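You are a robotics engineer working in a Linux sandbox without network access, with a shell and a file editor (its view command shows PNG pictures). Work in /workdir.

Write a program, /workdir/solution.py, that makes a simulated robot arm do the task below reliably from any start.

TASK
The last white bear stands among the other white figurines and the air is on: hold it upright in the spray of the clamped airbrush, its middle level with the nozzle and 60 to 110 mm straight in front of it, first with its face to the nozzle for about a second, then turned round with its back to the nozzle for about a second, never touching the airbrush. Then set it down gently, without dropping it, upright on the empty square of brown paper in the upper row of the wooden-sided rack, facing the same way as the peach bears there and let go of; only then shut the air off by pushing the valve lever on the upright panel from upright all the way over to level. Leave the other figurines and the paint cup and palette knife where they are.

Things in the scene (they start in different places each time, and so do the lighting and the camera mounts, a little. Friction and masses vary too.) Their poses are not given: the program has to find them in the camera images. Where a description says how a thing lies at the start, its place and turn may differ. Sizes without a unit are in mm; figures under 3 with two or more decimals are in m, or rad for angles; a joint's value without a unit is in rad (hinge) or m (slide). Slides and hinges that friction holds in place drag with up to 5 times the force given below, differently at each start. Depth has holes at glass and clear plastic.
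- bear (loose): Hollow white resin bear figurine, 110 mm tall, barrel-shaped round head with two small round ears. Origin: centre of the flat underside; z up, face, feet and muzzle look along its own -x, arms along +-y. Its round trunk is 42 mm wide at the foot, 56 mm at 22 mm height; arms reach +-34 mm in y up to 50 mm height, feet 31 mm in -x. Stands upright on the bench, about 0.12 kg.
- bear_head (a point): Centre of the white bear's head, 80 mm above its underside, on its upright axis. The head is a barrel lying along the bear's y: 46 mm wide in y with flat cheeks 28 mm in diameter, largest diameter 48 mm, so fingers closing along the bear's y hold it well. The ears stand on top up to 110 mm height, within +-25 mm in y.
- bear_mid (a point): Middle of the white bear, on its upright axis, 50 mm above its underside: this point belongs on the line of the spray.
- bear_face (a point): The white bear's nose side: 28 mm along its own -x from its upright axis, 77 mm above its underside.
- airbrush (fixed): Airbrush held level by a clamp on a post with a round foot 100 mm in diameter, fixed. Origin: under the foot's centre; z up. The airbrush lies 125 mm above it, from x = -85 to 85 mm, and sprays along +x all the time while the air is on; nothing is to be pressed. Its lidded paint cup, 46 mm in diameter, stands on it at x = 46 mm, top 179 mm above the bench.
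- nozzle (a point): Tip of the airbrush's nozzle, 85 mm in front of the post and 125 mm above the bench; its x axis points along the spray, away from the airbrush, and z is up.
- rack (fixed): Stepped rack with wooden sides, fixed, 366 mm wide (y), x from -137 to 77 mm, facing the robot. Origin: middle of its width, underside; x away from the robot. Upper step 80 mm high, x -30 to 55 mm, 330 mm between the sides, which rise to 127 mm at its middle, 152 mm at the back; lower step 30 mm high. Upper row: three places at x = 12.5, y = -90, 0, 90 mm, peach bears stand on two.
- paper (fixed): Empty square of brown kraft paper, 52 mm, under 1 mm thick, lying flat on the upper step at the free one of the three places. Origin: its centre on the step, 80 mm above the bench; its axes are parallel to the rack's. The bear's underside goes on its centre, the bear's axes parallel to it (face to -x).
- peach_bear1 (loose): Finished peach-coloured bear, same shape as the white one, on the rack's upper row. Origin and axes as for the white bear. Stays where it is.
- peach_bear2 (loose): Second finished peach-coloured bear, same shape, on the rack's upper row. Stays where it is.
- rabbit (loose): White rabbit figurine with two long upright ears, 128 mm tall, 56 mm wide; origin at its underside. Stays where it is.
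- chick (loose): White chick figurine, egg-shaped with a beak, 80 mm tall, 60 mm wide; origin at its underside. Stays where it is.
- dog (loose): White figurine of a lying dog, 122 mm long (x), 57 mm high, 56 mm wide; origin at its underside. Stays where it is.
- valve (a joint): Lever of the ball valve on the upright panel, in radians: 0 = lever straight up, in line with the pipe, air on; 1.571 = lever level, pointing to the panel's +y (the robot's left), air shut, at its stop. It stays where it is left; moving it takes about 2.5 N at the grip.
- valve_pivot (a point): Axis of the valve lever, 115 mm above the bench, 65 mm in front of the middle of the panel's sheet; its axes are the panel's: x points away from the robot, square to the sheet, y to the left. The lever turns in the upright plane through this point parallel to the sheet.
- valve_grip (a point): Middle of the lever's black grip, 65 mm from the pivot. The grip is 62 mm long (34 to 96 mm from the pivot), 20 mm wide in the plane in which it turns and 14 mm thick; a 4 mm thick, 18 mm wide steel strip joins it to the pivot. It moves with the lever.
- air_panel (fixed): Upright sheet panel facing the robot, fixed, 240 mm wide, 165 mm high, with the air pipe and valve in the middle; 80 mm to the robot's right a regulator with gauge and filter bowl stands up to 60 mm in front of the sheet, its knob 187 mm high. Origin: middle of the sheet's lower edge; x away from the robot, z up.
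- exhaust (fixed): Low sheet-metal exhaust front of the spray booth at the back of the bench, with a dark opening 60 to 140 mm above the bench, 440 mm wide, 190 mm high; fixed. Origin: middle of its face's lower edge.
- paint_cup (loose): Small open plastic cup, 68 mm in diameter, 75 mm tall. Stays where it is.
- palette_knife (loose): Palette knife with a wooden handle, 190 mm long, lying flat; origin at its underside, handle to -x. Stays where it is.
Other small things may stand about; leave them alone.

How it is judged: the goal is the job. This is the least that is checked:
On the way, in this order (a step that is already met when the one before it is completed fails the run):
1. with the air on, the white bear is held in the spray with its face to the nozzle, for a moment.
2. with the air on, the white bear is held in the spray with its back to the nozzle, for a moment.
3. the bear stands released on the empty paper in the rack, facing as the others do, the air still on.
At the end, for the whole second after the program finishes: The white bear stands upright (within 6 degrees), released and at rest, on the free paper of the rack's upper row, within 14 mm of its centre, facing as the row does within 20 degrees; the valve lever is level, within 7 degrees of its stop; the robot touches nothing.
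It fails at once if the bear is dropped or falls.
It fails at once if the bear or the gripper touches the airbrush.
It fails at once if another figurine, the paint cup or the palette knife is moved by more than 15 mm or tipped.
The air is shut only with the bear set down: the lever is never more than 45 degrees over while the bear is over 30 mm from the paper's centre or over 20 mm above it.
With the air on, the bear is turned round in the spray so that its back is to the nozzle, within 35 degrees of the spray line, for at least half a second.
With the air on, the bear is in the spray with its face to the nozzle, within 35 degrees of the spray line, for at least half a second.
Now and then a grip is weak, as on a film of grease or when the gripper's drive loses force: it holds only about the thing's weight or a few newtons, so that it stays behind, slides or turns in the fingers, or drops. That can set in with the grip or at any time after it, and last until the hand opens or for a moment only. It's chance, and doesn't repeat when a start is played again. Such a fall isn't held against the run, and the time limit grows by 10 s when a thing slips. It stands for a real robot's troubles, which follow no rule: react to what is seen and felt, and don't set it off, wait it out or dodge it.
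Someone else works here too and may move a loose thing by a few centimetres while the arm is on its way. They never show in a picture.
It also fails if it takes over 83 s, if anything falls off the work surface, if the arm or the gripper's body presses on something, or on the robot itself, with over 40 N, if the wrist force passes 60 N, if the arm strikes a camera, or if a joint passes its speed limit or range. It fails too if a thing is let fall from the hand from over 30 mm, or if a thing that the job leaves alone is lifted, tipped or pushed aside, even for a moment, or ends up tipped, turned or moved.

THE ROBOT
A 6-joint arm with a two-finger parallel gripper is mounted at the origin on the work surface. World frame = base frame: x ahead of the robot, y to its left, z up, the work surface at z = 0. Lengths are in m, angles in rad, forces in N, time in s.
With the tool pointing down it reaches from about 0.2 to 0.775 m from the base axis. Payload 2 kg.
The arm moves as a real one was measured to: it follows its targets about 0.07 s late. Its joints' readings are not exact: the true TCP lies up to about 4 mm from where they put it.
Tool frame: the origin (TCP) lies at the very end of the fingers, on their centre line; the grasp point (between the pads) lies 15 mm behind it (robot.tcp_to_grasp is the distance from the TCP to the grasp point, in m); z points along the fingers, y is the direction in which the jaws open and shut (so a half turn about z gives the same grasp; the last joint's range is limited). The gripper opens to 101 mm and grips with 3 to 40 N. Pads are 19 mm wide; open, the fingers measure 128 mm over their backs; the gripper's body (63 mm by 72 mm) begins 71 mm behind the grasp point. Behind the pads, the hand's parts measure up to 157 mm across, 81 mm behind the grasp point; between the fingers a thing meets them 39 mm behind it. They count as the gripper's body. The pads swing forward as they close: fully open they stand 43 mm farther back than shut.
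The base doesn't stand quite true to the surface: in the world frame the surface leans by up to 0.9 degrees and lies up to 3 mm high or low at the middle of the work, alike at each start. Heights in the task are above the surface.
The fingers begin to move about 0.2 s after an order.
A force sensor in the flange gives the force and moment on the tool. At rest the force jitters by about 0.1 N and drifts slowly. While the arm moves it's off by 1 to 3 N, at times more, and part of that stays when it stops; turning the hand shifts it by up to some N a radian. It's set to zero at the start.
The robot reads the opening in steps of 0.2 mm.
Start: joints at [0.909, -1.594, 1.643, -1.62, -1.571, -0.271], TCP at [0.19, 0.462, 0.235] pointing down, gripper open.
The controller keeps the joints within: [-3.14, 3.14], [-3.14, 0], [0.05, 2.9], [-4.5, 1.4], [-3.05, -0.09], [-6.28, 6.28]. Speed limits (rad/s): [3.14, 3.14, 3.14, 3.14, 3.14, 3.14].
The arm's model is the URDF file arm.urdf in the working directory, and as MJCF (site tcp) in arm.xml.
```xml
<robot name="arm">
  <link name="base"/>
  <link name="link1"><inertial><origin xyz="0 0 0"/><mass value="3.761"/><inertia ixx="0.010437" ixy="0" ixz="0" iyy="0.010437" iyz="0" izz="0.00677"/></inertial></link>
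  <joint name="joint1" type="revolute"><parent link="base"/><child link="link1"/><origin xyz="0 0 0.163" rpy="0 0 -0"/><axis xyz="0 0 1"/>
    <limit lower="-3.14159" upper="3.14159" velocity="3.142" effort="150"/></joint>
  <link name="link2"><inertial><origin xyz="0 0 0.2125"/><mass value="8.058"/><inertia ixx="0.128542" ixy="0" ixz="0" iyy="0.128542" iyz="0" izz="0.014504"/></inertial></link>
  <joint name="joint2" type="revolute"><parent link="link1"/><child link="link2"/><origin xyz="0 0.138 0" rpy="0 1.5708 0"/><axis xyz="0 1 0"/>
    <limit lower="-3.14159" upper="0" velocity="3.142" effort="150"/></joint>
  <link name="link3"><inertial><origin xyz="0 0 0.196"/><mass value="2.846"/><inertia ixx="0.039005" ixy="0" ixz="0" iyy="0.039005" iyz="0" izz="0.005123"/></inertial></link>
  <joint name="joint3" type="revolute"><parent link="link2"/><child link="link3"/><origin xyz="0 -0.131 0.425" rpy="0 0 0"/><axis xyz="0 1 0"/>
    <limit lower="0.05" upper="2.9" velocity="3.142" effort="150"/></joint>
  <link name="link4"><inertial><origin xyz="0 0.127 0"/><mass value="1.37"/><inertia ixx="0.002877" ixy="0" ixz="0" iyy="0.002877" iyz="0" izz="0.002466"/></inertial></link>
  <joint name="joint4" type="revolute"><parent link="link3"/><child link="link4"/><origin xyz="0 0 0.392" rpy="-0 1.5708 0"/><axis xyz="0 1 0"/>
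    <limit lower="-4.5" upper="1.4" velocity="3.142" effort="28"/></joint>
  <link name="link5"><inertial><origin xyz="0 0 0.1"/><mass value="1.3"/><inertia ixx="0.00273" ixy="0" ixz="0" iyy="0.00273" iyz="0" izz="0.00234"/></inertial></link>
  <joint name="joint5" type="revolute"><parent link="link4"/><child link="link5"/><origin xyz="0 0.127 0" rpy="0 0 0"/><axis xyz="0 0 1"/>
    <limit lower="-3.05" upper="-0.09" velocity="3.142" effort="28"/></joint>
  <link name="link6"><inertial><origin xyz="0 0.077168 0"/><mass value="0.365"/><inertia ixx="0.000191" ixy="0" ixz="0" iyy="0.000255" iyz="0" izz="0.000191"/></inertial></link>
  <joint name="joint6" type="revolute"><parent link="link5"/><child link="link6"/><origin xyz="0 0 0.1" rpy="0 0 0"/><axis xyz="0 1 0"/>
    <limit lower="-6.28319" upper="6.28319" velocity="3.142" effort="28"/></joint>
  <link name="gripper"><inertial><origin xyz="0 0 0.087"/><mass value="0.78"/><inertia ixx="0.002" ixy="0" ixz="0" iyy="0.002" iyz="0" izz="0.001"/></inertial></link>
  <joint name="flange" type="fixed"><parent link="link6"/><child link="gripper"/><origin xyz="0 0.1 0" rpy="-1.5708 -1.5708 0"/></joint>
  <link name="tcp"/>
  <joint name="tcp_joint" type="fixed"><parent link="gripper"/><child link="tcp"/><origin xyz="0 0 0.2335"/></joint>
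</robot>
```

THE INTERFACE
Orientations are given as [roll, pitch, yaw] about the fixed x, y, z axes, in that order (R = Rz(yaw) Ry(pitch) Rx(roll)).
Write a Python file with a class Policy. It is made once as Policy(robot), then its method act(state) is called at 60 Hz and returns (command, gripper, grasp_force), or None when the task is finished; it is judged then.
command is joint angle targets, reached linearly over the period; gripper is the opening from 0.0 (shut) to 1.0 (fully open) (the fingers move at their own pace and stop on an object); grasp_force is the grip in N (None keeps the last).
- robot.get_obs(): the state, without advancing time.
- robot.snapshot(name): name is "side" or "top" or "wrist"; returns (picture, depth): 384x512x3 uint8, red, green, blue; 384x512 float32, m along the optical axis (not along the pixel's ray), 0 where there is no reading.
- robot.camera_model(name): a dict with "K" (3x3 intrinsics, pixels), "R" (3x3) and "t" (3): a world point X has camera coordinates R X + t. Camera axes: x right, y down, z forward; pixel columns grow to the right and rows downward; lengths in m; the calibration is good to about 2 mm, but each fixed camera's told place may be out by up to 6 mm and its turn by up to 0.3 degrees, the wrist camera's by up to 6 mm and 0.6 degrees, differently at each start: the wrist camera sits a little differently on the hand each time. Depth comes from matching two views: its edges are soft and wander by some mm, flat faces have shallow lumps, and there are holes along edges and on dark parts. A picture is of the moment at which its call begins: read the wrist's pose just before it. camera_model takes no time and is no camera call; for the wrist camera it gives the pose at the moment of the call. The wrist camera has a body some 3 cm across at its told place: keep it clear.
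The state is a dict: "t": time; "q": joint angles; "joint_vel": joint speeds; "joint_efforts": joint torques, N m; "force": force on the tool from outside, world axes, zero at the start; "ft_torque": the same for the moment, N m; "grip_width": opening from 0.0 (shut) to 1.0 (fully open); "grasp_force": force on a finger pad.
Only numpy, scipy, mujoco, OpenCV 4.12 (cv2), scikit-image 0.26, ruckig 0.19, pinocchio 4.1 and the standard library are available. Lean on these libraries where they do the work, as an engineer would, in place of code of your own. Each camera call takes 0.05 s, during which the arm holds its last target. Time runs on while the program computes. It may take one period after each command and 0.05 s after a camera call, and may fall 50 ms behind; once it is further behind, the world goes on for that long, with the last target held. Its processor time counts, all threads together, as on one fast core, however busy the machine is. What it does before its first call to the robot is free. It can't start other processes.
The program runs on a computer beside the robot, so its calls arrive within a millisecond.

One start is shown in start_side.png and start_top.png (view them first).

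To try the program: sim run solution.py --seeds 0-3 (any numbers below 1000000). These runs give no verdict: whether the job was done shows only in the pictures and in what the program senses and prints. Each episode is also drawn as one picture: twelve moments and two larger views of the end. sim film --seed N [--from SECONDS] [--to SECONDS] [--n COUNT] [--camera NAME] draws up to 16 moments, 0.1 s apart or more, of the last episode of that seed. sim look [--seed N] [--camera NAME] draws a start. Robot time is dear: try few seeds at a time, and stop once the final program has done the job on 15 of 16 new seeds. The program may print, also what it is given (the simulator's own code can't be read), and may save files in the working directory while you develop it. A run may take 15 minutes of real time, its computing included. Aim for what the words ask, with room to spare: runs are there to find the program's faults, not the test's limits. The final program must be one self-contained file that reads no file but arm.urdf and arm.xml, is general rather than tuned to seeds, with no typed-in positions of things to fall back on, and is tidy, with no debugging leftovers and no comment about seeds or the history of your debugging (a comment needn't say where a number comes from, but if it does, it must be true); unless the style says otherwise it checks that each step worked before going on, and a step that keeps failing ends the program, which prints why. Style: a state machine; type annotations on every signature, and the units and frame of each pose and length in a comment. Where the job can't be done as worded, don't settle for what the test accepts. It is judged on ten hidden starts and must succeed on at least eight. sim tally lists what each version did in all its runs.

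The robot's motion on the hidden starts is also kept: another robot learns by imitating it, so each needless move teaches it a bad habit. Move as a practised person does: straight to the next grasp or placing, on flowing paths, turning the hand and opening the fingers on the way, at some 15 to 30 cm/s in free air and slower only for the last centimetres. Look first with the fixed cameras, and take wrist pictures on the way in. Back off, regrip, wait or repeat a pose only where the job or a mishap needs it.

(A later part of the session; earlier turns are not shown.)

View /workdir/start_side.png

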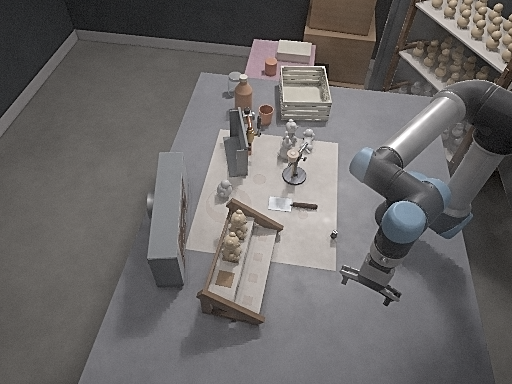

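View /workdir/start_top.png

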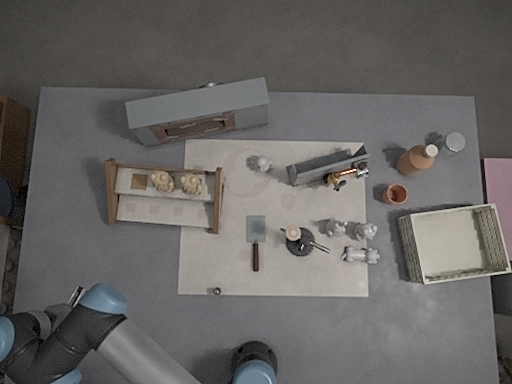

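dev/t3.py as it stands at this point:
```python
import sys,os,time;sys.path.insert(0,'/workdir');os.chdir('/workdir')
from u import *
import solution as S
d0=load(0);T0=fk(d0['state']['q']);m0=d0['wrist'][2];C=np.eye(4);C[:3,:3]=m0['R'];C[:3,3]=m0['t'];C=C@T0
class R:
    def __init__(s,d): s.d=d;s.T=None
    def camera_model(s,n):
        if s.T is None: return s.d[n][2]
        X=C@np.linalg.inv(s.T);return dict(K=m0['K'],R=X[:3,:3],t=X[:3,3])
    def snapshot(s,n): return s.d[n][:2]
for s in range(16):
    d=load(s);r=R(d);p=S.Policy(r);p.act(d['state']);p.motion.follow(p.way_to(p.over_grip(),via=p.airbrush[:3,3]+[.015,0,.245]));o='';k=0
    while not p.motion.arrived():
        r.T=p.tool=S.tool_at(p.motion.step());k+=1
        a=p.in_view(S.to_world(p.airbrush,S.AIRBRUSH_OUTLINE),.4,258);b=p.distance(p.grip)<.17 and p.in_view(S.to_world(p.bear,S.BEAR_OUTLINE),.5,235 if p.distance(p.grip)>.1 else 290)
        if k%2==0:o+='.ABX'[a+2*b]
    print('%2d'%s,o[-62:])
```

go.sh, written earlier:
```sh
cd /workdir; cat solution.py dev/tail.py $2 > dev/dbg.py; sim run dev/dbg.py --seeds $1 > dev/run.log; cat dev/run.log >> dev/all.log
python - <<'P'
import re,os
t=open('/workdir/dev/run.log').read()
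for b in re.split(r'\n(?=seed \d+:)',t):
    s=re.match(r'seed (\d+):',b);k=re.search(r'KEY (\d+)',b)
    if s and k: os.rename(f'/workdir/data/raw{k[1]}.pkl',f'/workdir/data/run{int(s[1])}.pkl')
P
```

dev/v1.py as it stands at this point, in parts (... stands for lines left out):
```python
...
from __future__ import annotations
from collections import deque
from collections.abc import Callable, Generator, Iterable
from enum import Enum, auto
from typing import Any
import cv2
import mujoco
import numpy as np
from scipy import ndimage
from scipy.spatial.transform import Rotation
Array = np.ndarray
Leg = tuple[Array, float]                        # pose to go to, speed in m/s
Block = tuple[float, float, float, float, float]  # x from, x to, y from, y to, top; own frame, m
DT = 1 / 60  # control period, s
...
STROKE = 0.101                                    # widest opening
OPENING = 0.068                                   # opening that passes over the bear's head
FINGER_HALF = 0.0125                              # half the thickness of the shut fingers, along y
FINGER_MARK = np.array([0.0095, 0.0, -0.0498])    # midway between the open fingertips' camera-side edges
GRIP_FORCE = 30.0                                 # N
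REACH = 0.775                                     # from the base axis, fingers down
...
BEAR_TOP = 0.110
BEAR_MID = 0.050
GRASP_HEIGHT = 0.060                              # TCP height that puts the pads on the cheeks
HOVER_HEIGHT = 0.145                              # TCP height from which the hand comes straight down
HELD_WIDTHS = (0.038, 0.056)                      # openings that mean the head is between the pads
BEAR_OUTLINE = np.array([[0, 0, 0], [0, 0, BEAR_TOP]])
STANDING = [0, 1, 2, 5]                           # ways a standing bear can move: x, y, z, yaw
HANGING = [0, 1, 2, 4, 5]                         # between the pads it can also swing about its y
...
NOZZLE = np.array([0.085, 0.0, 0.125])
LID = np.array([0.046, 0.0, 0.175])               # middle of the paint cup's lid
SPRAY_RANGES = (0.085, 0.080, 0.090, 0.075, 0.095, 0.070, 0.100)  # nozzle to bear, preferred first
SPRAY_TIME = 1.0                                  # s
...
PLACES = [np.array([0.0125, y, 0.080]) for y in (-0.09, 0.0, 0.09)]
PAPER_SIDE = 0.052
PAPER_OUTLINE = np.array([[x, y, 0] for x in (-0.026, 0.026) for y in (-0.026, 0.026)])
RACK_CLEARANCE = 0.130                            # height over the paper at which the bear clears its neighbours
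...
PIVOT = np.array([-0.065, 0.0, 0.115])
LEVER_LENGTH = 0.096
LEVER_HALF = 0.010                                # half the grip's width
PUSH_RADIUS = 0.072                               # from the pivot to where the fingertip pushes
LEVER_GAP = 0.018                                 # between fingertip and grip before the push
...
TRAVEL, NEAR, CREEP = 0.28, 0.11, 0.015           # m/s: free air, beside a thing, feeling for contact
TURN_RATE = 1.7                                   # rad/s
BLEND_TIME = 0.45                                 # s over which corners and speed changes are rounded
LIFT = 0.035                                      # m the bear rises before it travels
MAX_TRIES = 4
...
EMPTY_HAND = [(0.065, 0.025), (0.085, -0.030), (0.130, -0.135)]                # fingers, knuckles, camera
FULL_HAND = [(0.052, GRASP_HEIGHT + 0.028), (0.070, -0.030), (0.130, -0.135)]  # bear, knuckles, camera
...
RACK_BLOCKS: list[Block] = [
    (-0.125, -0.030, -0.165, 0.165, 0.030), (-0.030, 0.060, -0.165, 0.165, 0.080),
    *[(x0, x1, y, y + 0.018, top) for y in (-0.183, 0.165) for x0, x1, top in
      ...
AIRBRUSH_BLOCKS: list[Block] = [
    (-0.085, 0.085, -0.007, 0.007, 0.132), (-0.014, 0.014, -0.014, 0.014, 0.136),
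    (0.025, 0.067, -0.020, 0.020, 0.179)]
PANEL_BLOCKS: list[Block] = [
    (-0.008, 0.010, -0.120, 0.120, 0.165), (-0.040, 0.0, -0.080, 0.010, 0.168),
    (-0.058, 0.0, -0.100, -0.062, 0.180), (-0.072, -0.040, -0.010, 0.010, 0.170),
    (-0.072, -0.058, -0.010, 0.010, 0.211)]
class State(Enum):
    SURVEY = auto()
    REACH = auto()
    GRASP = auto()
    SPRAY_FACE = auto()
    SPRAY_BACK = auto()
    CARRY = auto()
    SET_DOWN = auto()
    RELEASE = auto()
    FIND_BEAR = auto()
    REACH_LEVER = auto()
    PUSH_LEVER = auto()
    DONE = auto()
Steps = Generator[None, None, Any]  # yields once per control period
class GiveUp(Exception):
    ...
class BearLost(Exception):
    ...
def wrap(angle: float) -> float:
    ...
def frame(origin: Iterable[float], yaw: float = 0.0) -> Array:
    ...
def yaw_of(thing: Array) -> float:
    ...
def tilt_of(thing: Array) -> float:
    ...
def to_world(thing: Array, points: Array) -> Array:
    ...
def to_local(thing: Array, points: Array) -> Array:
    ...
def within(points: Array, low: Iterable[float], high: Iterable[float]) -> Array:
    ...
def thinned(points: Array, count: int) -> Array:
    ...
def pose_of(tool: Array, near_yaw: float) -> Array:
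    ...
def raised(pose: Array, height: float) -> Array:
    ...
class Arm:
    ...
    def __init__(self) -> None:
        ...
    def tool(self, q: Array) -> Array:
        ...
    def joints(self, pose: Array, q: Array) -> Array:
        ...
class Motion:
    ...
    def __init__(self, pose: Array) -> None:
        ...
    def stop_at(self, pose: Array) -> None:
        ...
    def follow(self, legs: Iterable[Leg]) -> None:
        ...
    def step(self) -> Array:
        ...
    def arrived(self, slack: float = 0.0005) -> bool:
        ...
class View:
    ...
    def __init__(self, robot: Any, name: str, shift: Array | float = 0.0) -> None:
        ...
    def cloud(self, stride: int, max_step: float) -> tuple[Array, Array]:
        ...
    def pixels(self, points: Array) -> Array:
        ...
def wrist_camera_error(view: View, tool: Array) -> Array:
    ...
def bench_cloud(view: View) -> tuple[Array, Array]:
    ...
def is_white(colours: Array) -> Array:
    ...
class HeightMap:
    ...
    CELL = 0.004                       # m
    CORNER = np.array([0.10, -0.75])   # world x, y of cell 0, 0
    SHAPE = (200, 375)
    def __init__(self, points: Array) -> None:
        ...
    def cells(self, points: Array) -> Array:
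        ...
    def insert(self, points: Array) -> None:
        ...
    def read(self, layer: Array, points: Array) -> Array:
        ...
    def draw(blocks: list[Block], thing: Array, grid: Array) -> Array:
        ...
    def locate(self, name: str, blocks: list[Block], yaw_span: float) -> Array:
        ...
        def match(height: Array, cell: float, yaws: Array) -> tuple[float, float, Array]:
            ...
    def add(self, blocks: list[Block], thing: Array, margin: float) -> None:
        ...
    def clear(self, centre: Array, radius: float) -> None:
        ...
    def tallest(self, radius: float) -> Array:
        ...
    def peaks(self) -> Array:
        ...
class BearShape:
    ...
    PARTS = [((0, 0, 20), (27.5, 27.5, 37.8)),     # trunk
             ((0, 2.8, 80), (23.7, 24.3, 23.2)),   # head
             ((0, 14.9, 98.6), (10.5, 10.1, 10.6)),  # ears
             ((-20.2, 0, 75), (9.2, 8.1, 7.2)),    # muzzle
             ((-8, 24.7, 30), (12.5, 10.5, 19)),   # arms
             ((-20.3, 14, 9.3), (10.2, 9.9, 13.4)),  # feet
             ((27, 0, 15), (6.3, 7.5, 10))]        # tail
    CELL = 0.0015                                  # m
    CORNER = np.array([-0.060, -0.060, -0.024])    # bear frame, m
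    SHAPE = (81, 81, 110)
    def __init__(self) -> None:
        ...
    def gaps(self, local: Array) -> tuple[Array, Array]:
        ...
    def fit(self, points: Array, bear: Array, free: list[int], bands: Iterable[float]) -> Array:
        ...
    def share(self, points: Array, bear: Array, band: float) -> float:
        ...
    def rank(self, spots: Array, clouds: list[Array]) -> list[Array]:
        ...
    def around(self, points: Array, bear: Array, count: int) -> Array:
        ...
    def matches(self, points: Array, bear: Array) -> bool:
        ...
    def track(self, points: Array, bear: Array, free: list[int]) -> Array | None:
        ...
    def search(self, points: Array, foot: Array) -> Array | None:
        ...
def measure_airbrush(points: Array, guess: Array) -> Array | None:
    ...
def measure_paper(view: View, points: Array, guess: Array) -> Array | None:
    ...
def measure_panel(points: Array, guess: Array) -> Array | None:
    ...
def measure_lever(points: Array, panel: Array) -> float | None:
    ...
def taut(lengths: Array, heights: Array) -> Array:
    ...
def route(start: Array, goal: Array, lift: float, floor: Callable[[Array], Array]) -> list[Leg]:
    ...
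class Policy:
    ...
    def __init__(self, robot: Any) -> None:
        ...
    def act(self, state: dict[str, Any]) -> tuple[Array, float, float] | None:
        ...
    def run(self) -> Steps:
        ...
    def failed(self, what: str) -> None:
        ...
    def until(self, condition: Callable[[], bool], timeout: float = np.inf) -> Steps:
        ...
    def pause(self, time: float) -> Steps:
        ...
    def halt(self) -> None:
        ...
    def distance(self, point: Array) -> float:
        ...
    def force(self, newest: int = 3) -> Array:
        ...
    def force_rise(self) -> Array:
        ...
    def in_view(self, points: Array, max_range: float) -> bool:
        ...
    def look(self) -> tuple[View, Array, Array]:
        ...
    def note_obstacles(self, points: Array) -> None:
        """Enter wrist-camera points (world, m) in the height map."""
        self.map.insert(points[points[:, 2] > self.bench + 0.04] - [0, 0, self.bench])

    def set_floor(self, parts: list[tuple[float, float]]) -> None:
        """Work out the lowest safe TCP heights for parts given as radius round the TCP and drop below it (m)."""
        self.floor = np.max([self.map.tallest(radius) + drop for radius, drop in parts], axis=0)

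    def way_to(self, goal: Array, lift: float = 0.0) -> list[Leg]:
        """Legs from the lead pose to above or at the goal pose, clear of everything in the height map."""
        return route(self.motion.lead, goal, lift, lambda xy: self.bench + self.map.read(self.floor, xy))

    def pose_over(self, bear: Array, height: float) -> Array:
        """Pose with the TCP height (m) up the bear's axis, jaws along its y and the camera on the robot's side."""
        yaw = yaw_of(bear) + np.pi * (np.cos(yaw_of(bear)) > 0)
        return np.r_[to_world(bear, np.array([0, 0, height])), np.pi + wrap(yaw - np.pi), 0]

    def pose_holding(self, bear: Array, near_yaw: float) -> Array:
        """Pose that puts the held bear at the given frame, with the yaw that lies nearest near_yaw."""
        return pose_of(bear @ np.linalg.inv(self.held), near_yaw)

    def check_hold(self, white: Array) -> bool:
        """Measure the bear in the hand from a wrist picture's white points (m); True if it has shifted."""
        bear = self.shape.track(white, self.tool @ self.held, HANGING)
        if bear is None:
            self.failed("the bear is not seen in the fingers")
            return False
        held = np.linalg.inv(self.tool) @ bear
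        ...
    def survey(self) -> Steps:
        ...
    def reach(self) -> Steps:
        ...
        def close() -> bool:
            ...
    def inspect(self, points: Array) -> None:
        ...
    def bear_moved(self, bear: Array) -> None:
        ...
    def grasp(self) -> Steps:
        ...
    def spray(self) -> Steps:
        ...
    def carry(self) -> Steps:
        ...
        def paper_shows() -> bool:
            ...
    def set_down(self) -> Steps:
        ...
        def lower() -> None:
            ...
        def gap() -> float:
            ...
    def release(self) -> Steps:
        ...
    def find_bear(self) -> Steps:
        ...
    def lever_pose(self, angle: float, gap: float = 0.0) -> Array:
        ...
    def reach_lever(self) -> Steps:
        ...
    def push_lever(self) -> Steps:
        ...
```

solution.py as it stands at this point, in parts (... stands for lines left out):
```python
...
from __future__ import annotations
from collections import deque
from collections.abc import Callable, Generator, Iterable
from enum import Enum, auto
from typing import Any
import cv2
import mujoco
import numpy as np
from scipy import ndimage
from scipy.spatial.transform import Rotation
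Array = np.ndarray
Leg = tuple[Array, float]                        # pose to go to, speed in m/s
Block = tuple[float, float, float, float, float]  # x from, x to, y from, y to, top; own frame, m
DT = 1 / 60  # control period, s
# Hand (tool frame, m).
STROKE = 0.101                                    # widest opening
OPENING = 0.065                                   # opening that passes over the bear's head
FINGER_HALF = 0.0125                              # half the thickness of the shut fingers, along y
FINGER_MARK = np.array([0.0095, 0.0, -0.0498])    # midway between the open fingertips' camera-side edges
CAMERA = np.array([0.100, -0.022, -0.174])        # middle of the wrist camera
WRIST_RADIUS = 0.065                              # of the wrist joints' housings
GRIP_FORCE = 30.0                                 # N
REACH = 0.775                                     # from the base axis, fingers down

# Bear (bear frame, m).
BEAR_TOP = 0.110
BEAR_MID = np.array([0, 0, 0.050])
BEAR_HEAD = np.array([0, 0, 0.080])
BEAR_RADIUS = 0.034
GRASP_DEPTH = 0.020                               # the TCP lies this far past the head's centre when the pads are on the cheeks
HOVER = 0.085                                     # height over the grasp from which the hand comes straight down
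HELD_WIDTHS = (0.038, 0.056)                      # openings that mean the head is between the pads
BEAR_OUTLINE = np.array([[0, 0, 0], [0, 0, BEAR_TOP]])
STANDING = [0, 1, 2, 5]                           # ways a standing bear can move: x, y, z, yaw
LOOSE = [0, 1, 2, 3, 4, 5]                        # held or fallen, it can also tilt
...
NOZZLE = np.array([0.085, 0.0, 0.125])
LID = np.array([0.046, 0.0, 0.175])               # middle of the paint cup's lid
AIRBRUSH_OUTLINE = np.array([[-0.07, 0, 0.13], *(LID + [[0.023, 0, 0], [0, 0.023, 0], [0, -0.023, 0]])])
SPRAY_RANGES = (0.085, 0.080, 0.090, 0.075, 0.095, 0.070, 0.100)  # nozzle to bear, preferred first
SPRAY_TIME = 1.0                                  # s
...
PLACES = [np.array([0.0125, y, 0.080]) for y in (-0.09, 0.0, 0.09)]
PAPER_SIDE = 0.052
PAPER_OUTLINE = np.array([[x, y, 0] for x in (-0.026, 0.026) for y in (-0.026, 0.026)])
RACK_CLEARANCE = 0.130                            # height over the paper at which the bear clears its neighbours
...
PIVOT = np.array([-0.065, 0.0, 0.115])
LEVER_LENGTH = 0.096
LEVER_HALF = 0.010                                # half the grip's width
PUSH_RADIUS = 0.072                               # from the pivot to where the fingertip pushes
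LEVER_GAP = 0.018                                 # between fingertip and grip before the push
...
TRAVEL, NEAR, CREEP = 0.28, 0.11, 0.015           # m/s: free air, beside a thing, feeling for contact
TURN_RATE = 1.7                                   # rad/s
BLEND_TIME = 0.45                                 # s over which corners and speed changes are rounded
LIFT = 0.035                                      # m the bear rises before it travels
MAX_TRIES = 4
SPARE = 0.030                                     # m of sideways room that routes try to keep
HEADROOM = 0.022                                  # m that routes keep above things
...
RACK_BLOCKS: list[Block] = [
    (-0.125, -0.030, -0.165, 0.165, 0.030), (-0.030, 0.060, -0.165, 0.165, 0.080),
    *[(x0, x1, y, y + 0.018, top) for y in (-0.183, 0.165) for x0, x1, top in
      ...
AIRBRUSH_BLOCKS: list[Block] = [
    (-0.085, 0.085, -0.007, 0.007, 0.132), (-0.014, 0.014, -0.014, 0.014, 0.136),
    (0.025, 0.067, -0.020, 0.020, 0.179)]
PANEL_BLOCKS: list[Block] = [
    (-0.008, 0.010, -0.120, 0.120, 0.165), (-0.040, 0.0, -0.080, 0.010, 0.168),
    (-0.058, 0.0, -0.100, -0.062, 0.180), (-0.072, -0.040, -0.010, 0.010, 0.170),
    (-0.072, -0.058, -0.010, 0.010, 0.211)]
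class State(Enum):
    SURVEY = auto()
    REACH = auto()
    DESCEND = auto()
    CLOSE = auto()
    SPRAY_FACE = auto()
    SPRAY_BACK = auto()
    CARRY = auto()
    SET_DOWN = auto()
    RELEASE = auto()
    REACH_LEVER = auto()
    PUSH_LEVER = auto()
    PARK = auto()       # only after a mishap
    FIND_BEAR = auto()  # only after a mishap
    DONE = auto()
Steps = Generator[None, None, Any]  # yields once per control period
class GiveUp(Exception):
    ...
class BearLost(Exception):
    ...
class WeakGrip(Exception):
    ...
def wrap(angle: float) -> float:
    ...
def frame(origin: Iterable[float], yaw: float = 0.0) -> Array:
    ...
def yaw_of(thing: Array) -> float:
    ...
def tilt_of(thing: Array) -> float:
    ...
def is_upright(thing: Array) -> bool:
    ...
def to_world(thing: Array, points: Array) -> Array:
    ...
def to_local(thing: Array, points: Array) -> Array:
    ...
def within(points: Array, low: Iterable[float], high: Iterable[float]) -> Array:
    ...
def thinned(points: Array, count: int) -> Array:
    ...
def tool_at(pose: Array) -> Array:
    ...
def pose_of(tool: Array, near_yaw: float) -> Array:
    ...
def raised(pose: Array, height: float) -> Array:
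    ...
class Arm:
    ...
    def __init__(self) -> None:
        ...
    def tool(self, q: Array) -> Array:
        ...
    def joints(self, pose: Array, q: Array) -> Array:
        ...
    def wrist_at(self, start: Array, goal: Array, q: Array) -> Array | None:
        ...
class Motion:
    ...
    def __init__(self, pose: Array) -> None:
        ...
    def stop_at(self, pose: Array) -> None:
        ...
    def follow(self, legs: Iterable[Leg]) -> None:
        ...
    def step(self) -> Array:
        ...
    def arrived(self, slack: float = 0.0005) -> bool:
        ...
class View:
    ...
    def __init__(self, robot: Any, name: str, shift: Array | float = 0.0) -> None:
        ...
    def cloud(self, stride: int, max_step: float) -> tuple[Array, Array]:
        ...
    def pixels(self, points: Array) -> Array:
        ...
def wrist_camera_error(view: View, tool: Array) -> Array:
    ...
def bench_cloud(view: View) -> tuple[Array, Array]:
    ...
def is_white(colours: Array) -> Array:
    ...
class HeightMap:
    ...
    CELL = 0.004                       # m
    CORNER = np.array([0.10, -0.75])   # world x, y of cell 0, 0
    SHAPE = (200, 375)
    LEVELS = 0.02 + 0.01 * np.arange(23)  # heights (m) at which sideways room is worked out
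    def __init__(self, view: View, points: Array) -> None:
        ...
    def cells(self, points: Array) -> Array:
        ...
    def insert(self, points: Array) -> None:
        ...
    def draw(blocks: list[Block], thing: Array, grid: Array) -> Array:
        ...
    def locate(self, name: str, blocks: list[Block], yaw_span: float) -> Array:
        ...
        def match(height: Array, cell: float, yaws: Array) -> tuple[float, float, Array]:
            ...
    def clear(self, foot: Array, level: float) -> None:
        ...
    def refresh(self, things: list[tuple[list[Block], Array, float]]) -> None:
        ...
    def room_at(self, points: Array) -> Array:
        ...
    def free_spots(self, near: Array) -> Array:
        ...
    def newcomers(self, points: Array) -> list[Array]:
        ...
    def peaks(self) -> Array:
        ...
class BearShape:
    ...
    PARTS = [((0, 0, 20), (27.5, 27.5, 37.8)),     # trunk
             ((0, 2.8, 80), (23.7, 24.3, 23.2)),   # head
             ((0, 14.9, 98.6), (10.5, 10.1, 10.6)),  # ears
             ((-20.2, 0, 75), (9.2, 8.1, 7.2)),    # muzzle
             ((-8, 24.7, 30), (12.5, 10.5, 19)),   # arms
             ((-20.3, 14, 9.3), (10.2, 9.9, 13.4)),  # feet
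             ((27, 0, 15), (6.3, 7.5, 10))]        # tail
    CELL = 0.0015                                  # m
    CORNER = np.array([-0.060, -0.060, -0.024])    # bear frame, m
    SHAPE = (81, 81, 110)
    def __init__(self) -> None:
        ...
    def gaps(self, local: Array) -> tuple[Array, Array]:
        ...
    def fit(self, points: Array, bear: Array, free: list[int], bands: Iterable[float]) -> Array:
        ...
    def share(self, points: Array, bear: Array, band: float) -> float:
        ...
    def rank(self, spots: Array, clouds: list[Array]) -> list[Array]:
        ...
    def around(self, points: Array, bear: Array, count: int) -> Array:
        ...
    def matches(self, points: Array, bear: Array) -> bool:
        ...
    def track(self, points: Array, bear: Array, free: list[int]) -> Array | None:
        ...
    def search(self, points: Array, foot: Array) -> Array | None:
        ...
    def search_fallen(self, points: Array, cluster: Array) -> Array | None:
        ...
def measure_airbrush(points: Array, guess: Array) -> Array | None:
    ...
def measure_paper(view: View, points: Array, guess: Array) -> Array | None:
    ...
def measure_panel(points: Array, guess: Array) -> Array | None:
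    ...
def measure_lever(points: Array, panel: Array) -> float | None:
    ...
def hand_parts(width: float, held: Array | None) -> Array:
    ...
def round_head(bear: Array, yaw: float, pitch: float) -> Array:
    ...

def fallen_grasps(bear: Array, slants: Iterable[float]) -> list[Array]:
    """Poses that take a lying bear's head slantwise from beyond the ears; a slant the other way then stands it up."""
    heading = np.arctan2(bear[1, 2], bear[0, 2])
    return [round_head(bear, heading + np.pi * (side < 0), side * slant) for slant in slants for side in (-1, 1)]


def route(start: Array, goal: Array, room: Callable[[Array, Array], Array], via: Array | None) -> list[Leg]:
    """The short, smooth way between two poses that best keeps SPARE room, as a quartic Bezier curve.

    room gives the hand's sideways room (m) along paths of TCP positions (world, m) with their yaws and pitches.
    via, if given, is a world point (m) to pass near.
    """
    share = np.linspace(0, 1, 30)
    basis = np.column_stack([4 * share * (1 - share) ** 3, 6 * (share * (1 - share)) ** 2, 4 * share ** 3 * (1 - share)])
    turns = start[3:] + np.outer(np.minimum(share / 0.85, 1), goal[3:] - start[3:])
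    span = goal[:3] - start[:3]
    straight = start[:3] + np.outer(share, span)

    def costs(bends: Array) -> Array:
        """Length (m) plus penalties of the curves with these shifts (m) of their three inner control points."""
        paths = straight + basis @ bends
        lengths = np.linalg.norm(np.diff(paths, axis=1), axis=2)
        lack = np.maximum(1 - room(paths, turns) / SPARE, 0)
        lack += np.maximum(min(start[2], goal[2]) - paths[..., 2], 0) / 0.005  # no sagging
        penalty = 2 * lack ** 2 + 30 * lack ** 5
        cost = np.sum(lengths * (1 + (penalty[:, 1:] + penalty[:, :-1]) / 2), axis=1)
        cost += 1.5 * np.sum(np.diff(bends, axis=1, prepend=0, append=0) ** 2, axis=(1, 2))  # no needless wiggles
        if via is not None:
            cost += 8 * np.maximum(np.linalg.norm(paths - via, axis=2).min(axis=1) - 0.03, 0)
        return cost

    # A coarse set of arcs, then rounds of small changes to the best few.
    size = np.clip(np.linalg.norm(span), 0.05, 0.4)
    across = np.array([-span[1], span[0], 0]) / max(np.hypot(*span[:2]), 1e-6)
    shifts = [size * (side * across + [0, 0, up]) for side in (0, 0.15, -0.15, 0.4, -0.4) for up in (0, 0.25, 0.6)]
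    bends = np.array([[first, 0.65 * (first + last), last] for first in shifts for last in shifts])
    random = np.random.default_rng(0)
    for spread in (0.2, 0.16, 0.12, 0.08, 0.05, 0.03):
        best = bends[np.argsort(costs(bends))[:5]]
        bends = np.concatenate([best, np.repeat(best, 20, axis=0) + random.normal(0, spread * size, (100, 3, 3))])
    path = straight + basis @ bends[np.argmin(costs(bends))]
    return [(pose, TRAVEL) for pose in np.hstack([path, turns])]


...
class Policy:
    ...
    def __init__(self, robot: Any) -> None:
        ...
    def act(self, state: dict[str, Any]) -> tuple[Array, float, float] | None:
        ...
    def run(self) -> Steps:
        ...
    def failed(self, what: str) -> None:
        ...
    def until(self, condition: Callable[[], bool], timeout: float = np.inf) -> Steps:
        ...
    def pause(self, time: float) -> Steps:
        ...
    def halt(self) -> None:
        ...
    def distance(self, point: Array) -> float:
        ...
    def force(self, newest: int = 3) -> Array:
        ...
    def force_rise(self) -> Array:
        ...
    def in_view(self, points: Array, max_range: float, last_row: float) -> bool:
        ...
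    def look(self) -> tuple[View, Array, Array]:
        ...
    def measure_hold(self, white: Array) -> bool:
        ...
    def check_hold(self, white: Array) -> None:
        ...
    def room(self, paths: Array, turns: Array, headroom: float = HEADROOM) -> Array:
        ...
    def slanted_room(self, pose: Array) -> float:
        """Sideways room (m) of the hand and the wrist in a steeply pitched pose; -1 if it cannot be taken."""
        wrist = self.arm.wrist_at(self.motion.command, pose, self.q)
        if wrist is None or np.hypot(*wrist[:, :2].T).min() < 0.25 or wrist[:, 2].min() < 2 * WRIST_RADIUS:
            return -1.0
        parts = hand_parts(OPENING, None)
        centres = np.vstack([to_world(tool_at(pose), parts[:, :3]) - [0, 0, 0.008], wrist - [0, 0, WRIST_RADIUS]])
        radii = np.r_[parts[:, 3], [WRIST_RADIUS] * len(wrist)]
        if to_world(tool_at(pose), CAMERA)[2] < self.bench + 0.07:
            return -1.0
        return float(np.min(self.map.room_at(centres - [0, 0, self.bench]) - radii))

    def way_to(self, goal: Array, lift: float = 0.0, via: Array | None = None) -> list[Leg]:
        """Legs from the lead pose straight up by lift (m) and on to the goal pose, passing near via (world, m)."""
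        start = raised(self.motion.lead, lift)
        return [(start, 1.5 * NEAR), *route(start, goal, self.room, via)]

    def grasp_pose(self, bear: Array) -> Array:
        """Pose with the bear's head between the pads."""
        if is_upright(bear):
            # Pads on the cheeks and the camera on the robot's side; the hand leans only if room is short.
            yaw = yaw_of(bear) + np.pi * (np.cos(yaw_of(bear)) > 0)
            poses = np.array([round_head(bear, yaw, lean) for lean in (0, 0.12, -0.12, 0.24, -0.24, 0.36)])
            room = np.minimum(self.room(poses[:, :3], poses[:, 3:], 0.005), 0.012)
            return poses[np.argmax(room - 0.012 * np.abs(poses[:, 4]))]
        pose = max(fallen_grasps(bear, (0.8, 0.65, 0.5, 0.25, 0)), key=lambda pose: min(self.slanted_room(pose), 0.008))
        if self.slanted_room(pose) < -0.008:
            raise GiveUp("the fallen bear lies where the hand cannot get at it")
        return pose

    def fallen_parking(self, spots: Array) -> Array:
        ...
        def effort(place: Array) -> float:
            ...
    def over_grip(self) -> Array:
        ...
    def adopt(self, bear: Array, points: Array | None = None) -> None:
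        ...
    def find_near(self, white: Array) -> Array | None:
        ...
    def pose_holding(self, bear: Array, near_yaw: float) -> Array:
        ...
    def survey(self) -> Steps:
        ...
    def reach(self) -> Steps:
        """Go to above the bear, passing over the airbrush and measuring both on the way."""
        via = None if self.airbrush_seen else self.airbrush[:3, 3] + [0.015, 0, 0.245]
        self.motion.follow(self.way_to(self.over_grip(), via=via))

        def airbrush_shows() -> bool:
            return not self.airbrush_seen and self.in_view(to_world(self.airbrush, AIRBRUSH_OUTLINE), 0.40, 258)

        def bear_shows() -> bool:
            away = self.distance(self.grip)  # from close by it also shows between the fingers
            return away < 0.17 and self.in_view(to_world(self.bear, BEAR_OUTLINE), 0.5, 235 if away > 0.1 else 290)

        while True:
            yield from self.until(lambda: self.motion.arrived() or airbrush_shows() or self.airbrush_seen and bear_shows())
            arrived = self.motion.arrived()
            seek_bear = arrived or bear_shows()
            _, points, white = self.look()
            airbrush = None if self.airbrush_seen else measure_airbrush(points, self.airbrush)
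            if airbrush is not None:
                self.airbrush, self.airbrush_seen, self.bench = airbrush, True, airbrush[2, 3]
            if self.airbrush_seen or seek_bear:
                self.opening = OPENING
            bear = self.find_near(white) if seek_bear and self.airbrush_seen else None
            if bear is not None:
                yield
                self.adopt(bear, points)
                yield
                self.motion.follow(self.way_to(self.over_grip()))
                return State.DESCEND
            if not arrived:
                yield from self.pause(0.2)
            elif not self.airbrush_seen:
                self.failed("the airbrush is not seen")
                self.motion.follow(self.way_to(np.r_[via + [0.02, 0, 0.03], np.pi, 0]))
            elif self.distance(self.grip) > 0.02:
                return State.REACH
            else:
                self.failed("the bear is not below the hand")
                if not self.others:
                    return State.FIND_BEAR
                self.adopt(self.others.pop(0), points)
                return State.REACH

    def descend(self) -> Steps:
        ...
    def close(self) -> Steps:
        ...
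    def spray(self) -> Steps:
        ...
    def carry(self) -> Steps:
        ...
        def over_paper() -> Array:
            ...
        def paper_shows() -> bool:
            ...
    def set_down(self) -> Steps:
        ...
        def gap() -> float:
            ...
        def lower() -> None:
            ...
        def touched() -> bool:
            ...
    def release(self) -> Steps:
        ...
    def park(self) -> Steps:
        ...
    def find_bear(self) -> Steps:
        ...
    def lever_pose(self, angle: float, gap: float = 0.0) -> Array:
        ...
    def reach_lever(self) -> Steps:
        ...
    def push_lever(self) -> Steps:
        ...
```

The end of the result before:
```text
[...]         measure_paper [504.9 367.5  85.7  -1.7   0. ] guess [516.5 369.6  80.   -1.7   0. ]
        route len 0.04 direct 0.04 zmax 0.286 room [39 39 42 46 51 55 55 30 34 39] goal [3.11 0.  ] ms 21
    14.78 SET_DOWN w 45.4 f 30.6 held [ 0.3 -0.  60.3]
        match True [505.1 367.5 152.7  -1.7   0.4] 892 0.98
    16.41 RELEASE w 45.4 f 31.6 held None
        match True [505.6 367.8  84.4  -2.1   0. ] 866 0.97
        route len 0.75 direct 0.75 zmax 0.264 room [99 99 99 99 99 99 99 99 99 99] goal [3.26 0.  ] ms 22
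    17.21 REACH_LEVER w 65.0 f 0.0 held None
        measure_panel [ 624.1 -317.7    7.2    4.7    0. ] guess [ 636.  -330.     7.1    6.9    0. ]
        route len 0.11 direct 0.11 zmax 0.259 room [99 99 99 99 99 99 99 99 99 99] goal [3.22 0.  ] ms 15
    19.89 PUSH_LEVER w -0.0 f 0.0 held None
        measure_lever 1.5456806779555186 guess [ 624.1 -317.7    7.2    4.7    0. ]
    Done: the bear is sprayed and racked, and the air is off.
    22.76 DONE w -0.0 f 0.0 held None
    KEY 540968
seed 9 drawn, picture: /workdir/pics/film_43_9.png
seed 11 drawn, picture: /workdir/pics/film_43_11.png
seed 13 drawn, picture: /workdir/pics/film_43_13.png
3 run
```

```bash
cd /workdir; python - <<'E'
exec(open('dev/ed.py').read())
rep("np.hypot(*wrist[:, :2].T).min() < 0.25","np.linalg.norm(wrist - SHOULDER, axis=1).min() < 0.22")
rep("GRIP_FORCE = 30.0","SHOULDER = np.array([0, 0, 0.163])                # world frame\nGRIP_FORCE = 30.0")
rep(", via: Array | None) -> list[Leg]:",") -> list[Leg]:")
rep("    via, if given, is a world point (m) to pass near.\n","")
cut("        if via is not None:\n","        return cost","")
cut("    def way_to(","    def grasp_pose(",'''    def way_to(self, goal: Array, lift: float = 0.0) -> list[Leg]:
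        """Legs from the lead pose straight up by lift (m) and on to the goal pose."""
        start = raised(self.motion.lead, lift)
        return [(start, 1.5 * NEAR), *route(start, goal, self.room)]

    def airbrush_outlook(self, goal: Array) -> Array:
        """Pose over the airbrush, for the wrist camera to see it, that is least out of the way to the goal pose."""
        start, centre = self.motion.lead, self.airbrush[:2, 3] + [0.015, 0]
        span = (goal - start)[:2]
        share = np.clip((centre - start[:2]) @ span / (span @ span), 0, 1)
        pose = start + share * (goal - start)
        aside = pose[:2] - centre
        return np.r_[centre + aside * min(1, 0.03 / np.linalg.norm(aside)), self.bench + 0.24, pose[3], 0]

''')
rep('''        via = None if self.airbrush_seen else self.airbrush[:3, 3] + [0.015, 0, 0.245]
        self.motion.follow(self.way_to(self.over_grip(), via=via))
''','''        goal = self.over_grip()
        if self.airbrush_seen:
            self.motion.follow(self.way_to(goal))
        else:
            outlook = self.airbrush_outlook(goal)
            self.motion.follow(self.way_to(outlook) + route(outlook, goal, self.room))
''')
rep("np.r_[via + [0.02, 0, 0.03], np.pi, 0]","np.r_[self.airbrush[:3, 3] + [0.035, 0, 0.275], np.pi, 0]")
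rep("np.minimum(share / 0.85, 1)","np.minimum(share / 0.92, 1)")
done()
E
cd dev; sed -i 's/p.motion.follow(p.way_to(p.over_grip(),via=[^;]*;/next(p.reach());/' t3.py; python t3.py; cd ..;
bash dev/go.sh 9,11 dev/drop.py; grep -v -e 'match False' dev/run.log | awk '!(/match True/ && p){print} {p=/match True/}'
```

```text
 0 ...........................AAAAAAAAAAAAAA.....BBBBBBBBBBBBBBBB
 1 ...............................AAAAAAAAAAAXXXBBBBBBBBBBBBBBBBB
 2 ...............................AAAAAAAAAAAAXXXXXBBBBBBBBBBBBBB
 3 ............AAAAAAAAAAAA....................BBBBBBBBBBBBBBBBBB
 4 ................................AAAAAAAAAAXXXXXXBBBBBBBBBBBBBB
 5 ...........................AAAAAAAAAAAAAAAAXBBBBBBBBBBBBBBBBBB
 6 ...............................AAAAAAAAAA....BBBBBBBBBBBBBBBBB
 7 ...........................AAAAAAAAA..........BBBBBBBBBBBBBBBB
 8 ...............................AAAAAAAAAAAAAXXBBBBBBBBBBBBBBBB
 9 ..................................AAAAAAXXXXXXBBBBBBBBBBBBBBBB
10 ...............................AAAAAAAAAAAAXXBBBBBBBBBBBBBBBBB
11 ...............................AAAAAAAAAXXXXXXXBBBBBBBBBBBBBBB
12 ...........................AAAAAAAAAAAAAAA....BBBBBBBBBBBBBBBB
13 .................................AAAAAAAAXXXXXXXBBBBBBBBBBBBBB
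14 .............................AAAAAAAAAAAAAAXXXBBBBBBBBBBBBBBBB
15 ...............................AAAAAAAAAAXXXXXBBBBBBBBBBBBBBBB
seed 9: stopped at 0.29 s: the program stopped with an error, or used up its computing time (0.29 s, 0.12 s of it while the program computed)
  peaks (forces smoothed over 0.04 s; joint_speed as a share of its limit): {'wrist_N': 0.02, 'joint_speed': 0.0}
  printed:
    Traceback (most recent call last):
      File "/workdir/dev/dbg.py", line 1333, in act
        r=super().act(st)
      File "/workdir/dev/dbg.py", line 1318, in act
        r=super().act(st)
      File "/workdir/dev/dbg.py", line 751, in act
        next(self.steps)
        ~~~~^^^^^^^^^^^^
      File "/workdir/dev/dbg.py", line 771, in run
        self.phase = yield from handlers[self.phase]()
                     ^^^^^^^^^^^^^^^^^^^^^^^^^^^^^^^^^
      File "/workdir/dev/dbg.py", line 995, in reach
        self.motion.follow(self.way_to(outlook) + route(outlook, goal, self.room))
                           ~~~~~~~~~~~^^^^^^^^^
      File "/workdir/dev/dbg.py", line 891, in way_to
        return [(start, 1.5 * NEAR), *route(start, goal, self.room)]
                                      ~~~~~^^^^^^^^^^^^^^^^^^^^^^^^
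    TypeError: route() missing 1 required positional argument: 'via'
    0.0 SURVEY w 100.9 f 0.0 held None
seed 11: stopped at 0.29 s: the program stopped with an error, or used up its computing time (0.29 s, 0.12 s of it while the program computed)
  peaks (forces smoothed over 0.04 s; joint_speed as a share of its limit): {'wrist_N': 0.02, 'joint_speed': 0.0}
  printed:
    Traceback (most recent call last):
      File "/workdir/dev/dbg.py", line 1333, in act
        r=super().act(st)
      File "/workdir/dev/dbg.py", line 1318, in act
        r=super().act(st)
      File "/workdir/dev/dbg.py", line 751, in act
        next(self.steps)
        ~~~~^^^^^^^^^^^^
      File "/workdir/dev/dbg.py", line 771, in run
        self.phase = yield from handlers[self.phase]()
                     ^^^^^^^^^^^^^^^^^^^^^^^^^^^^^^^^^
      File "/workdir/dev/dbg.py", line 995, in reach
        self.motion.follow(self.way_to(outlook) + route(outlook, goal, self.room))
                           ~~~~~~~~~~~^^^^^^^^^
      File "/workdir/dev/dbg.py", line 891, in way_to
        return [(start, 1.5 * NEAR), *route(start, goal, self.room)]
                                      ~~~~~^^^^^^^^^^^^^^^^^^^^^^^^
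    TypeError: route() missing 1 required positional argument: 'via'
    0.0 SURVEY w 100.9 f 0.0 held None
2 run
```

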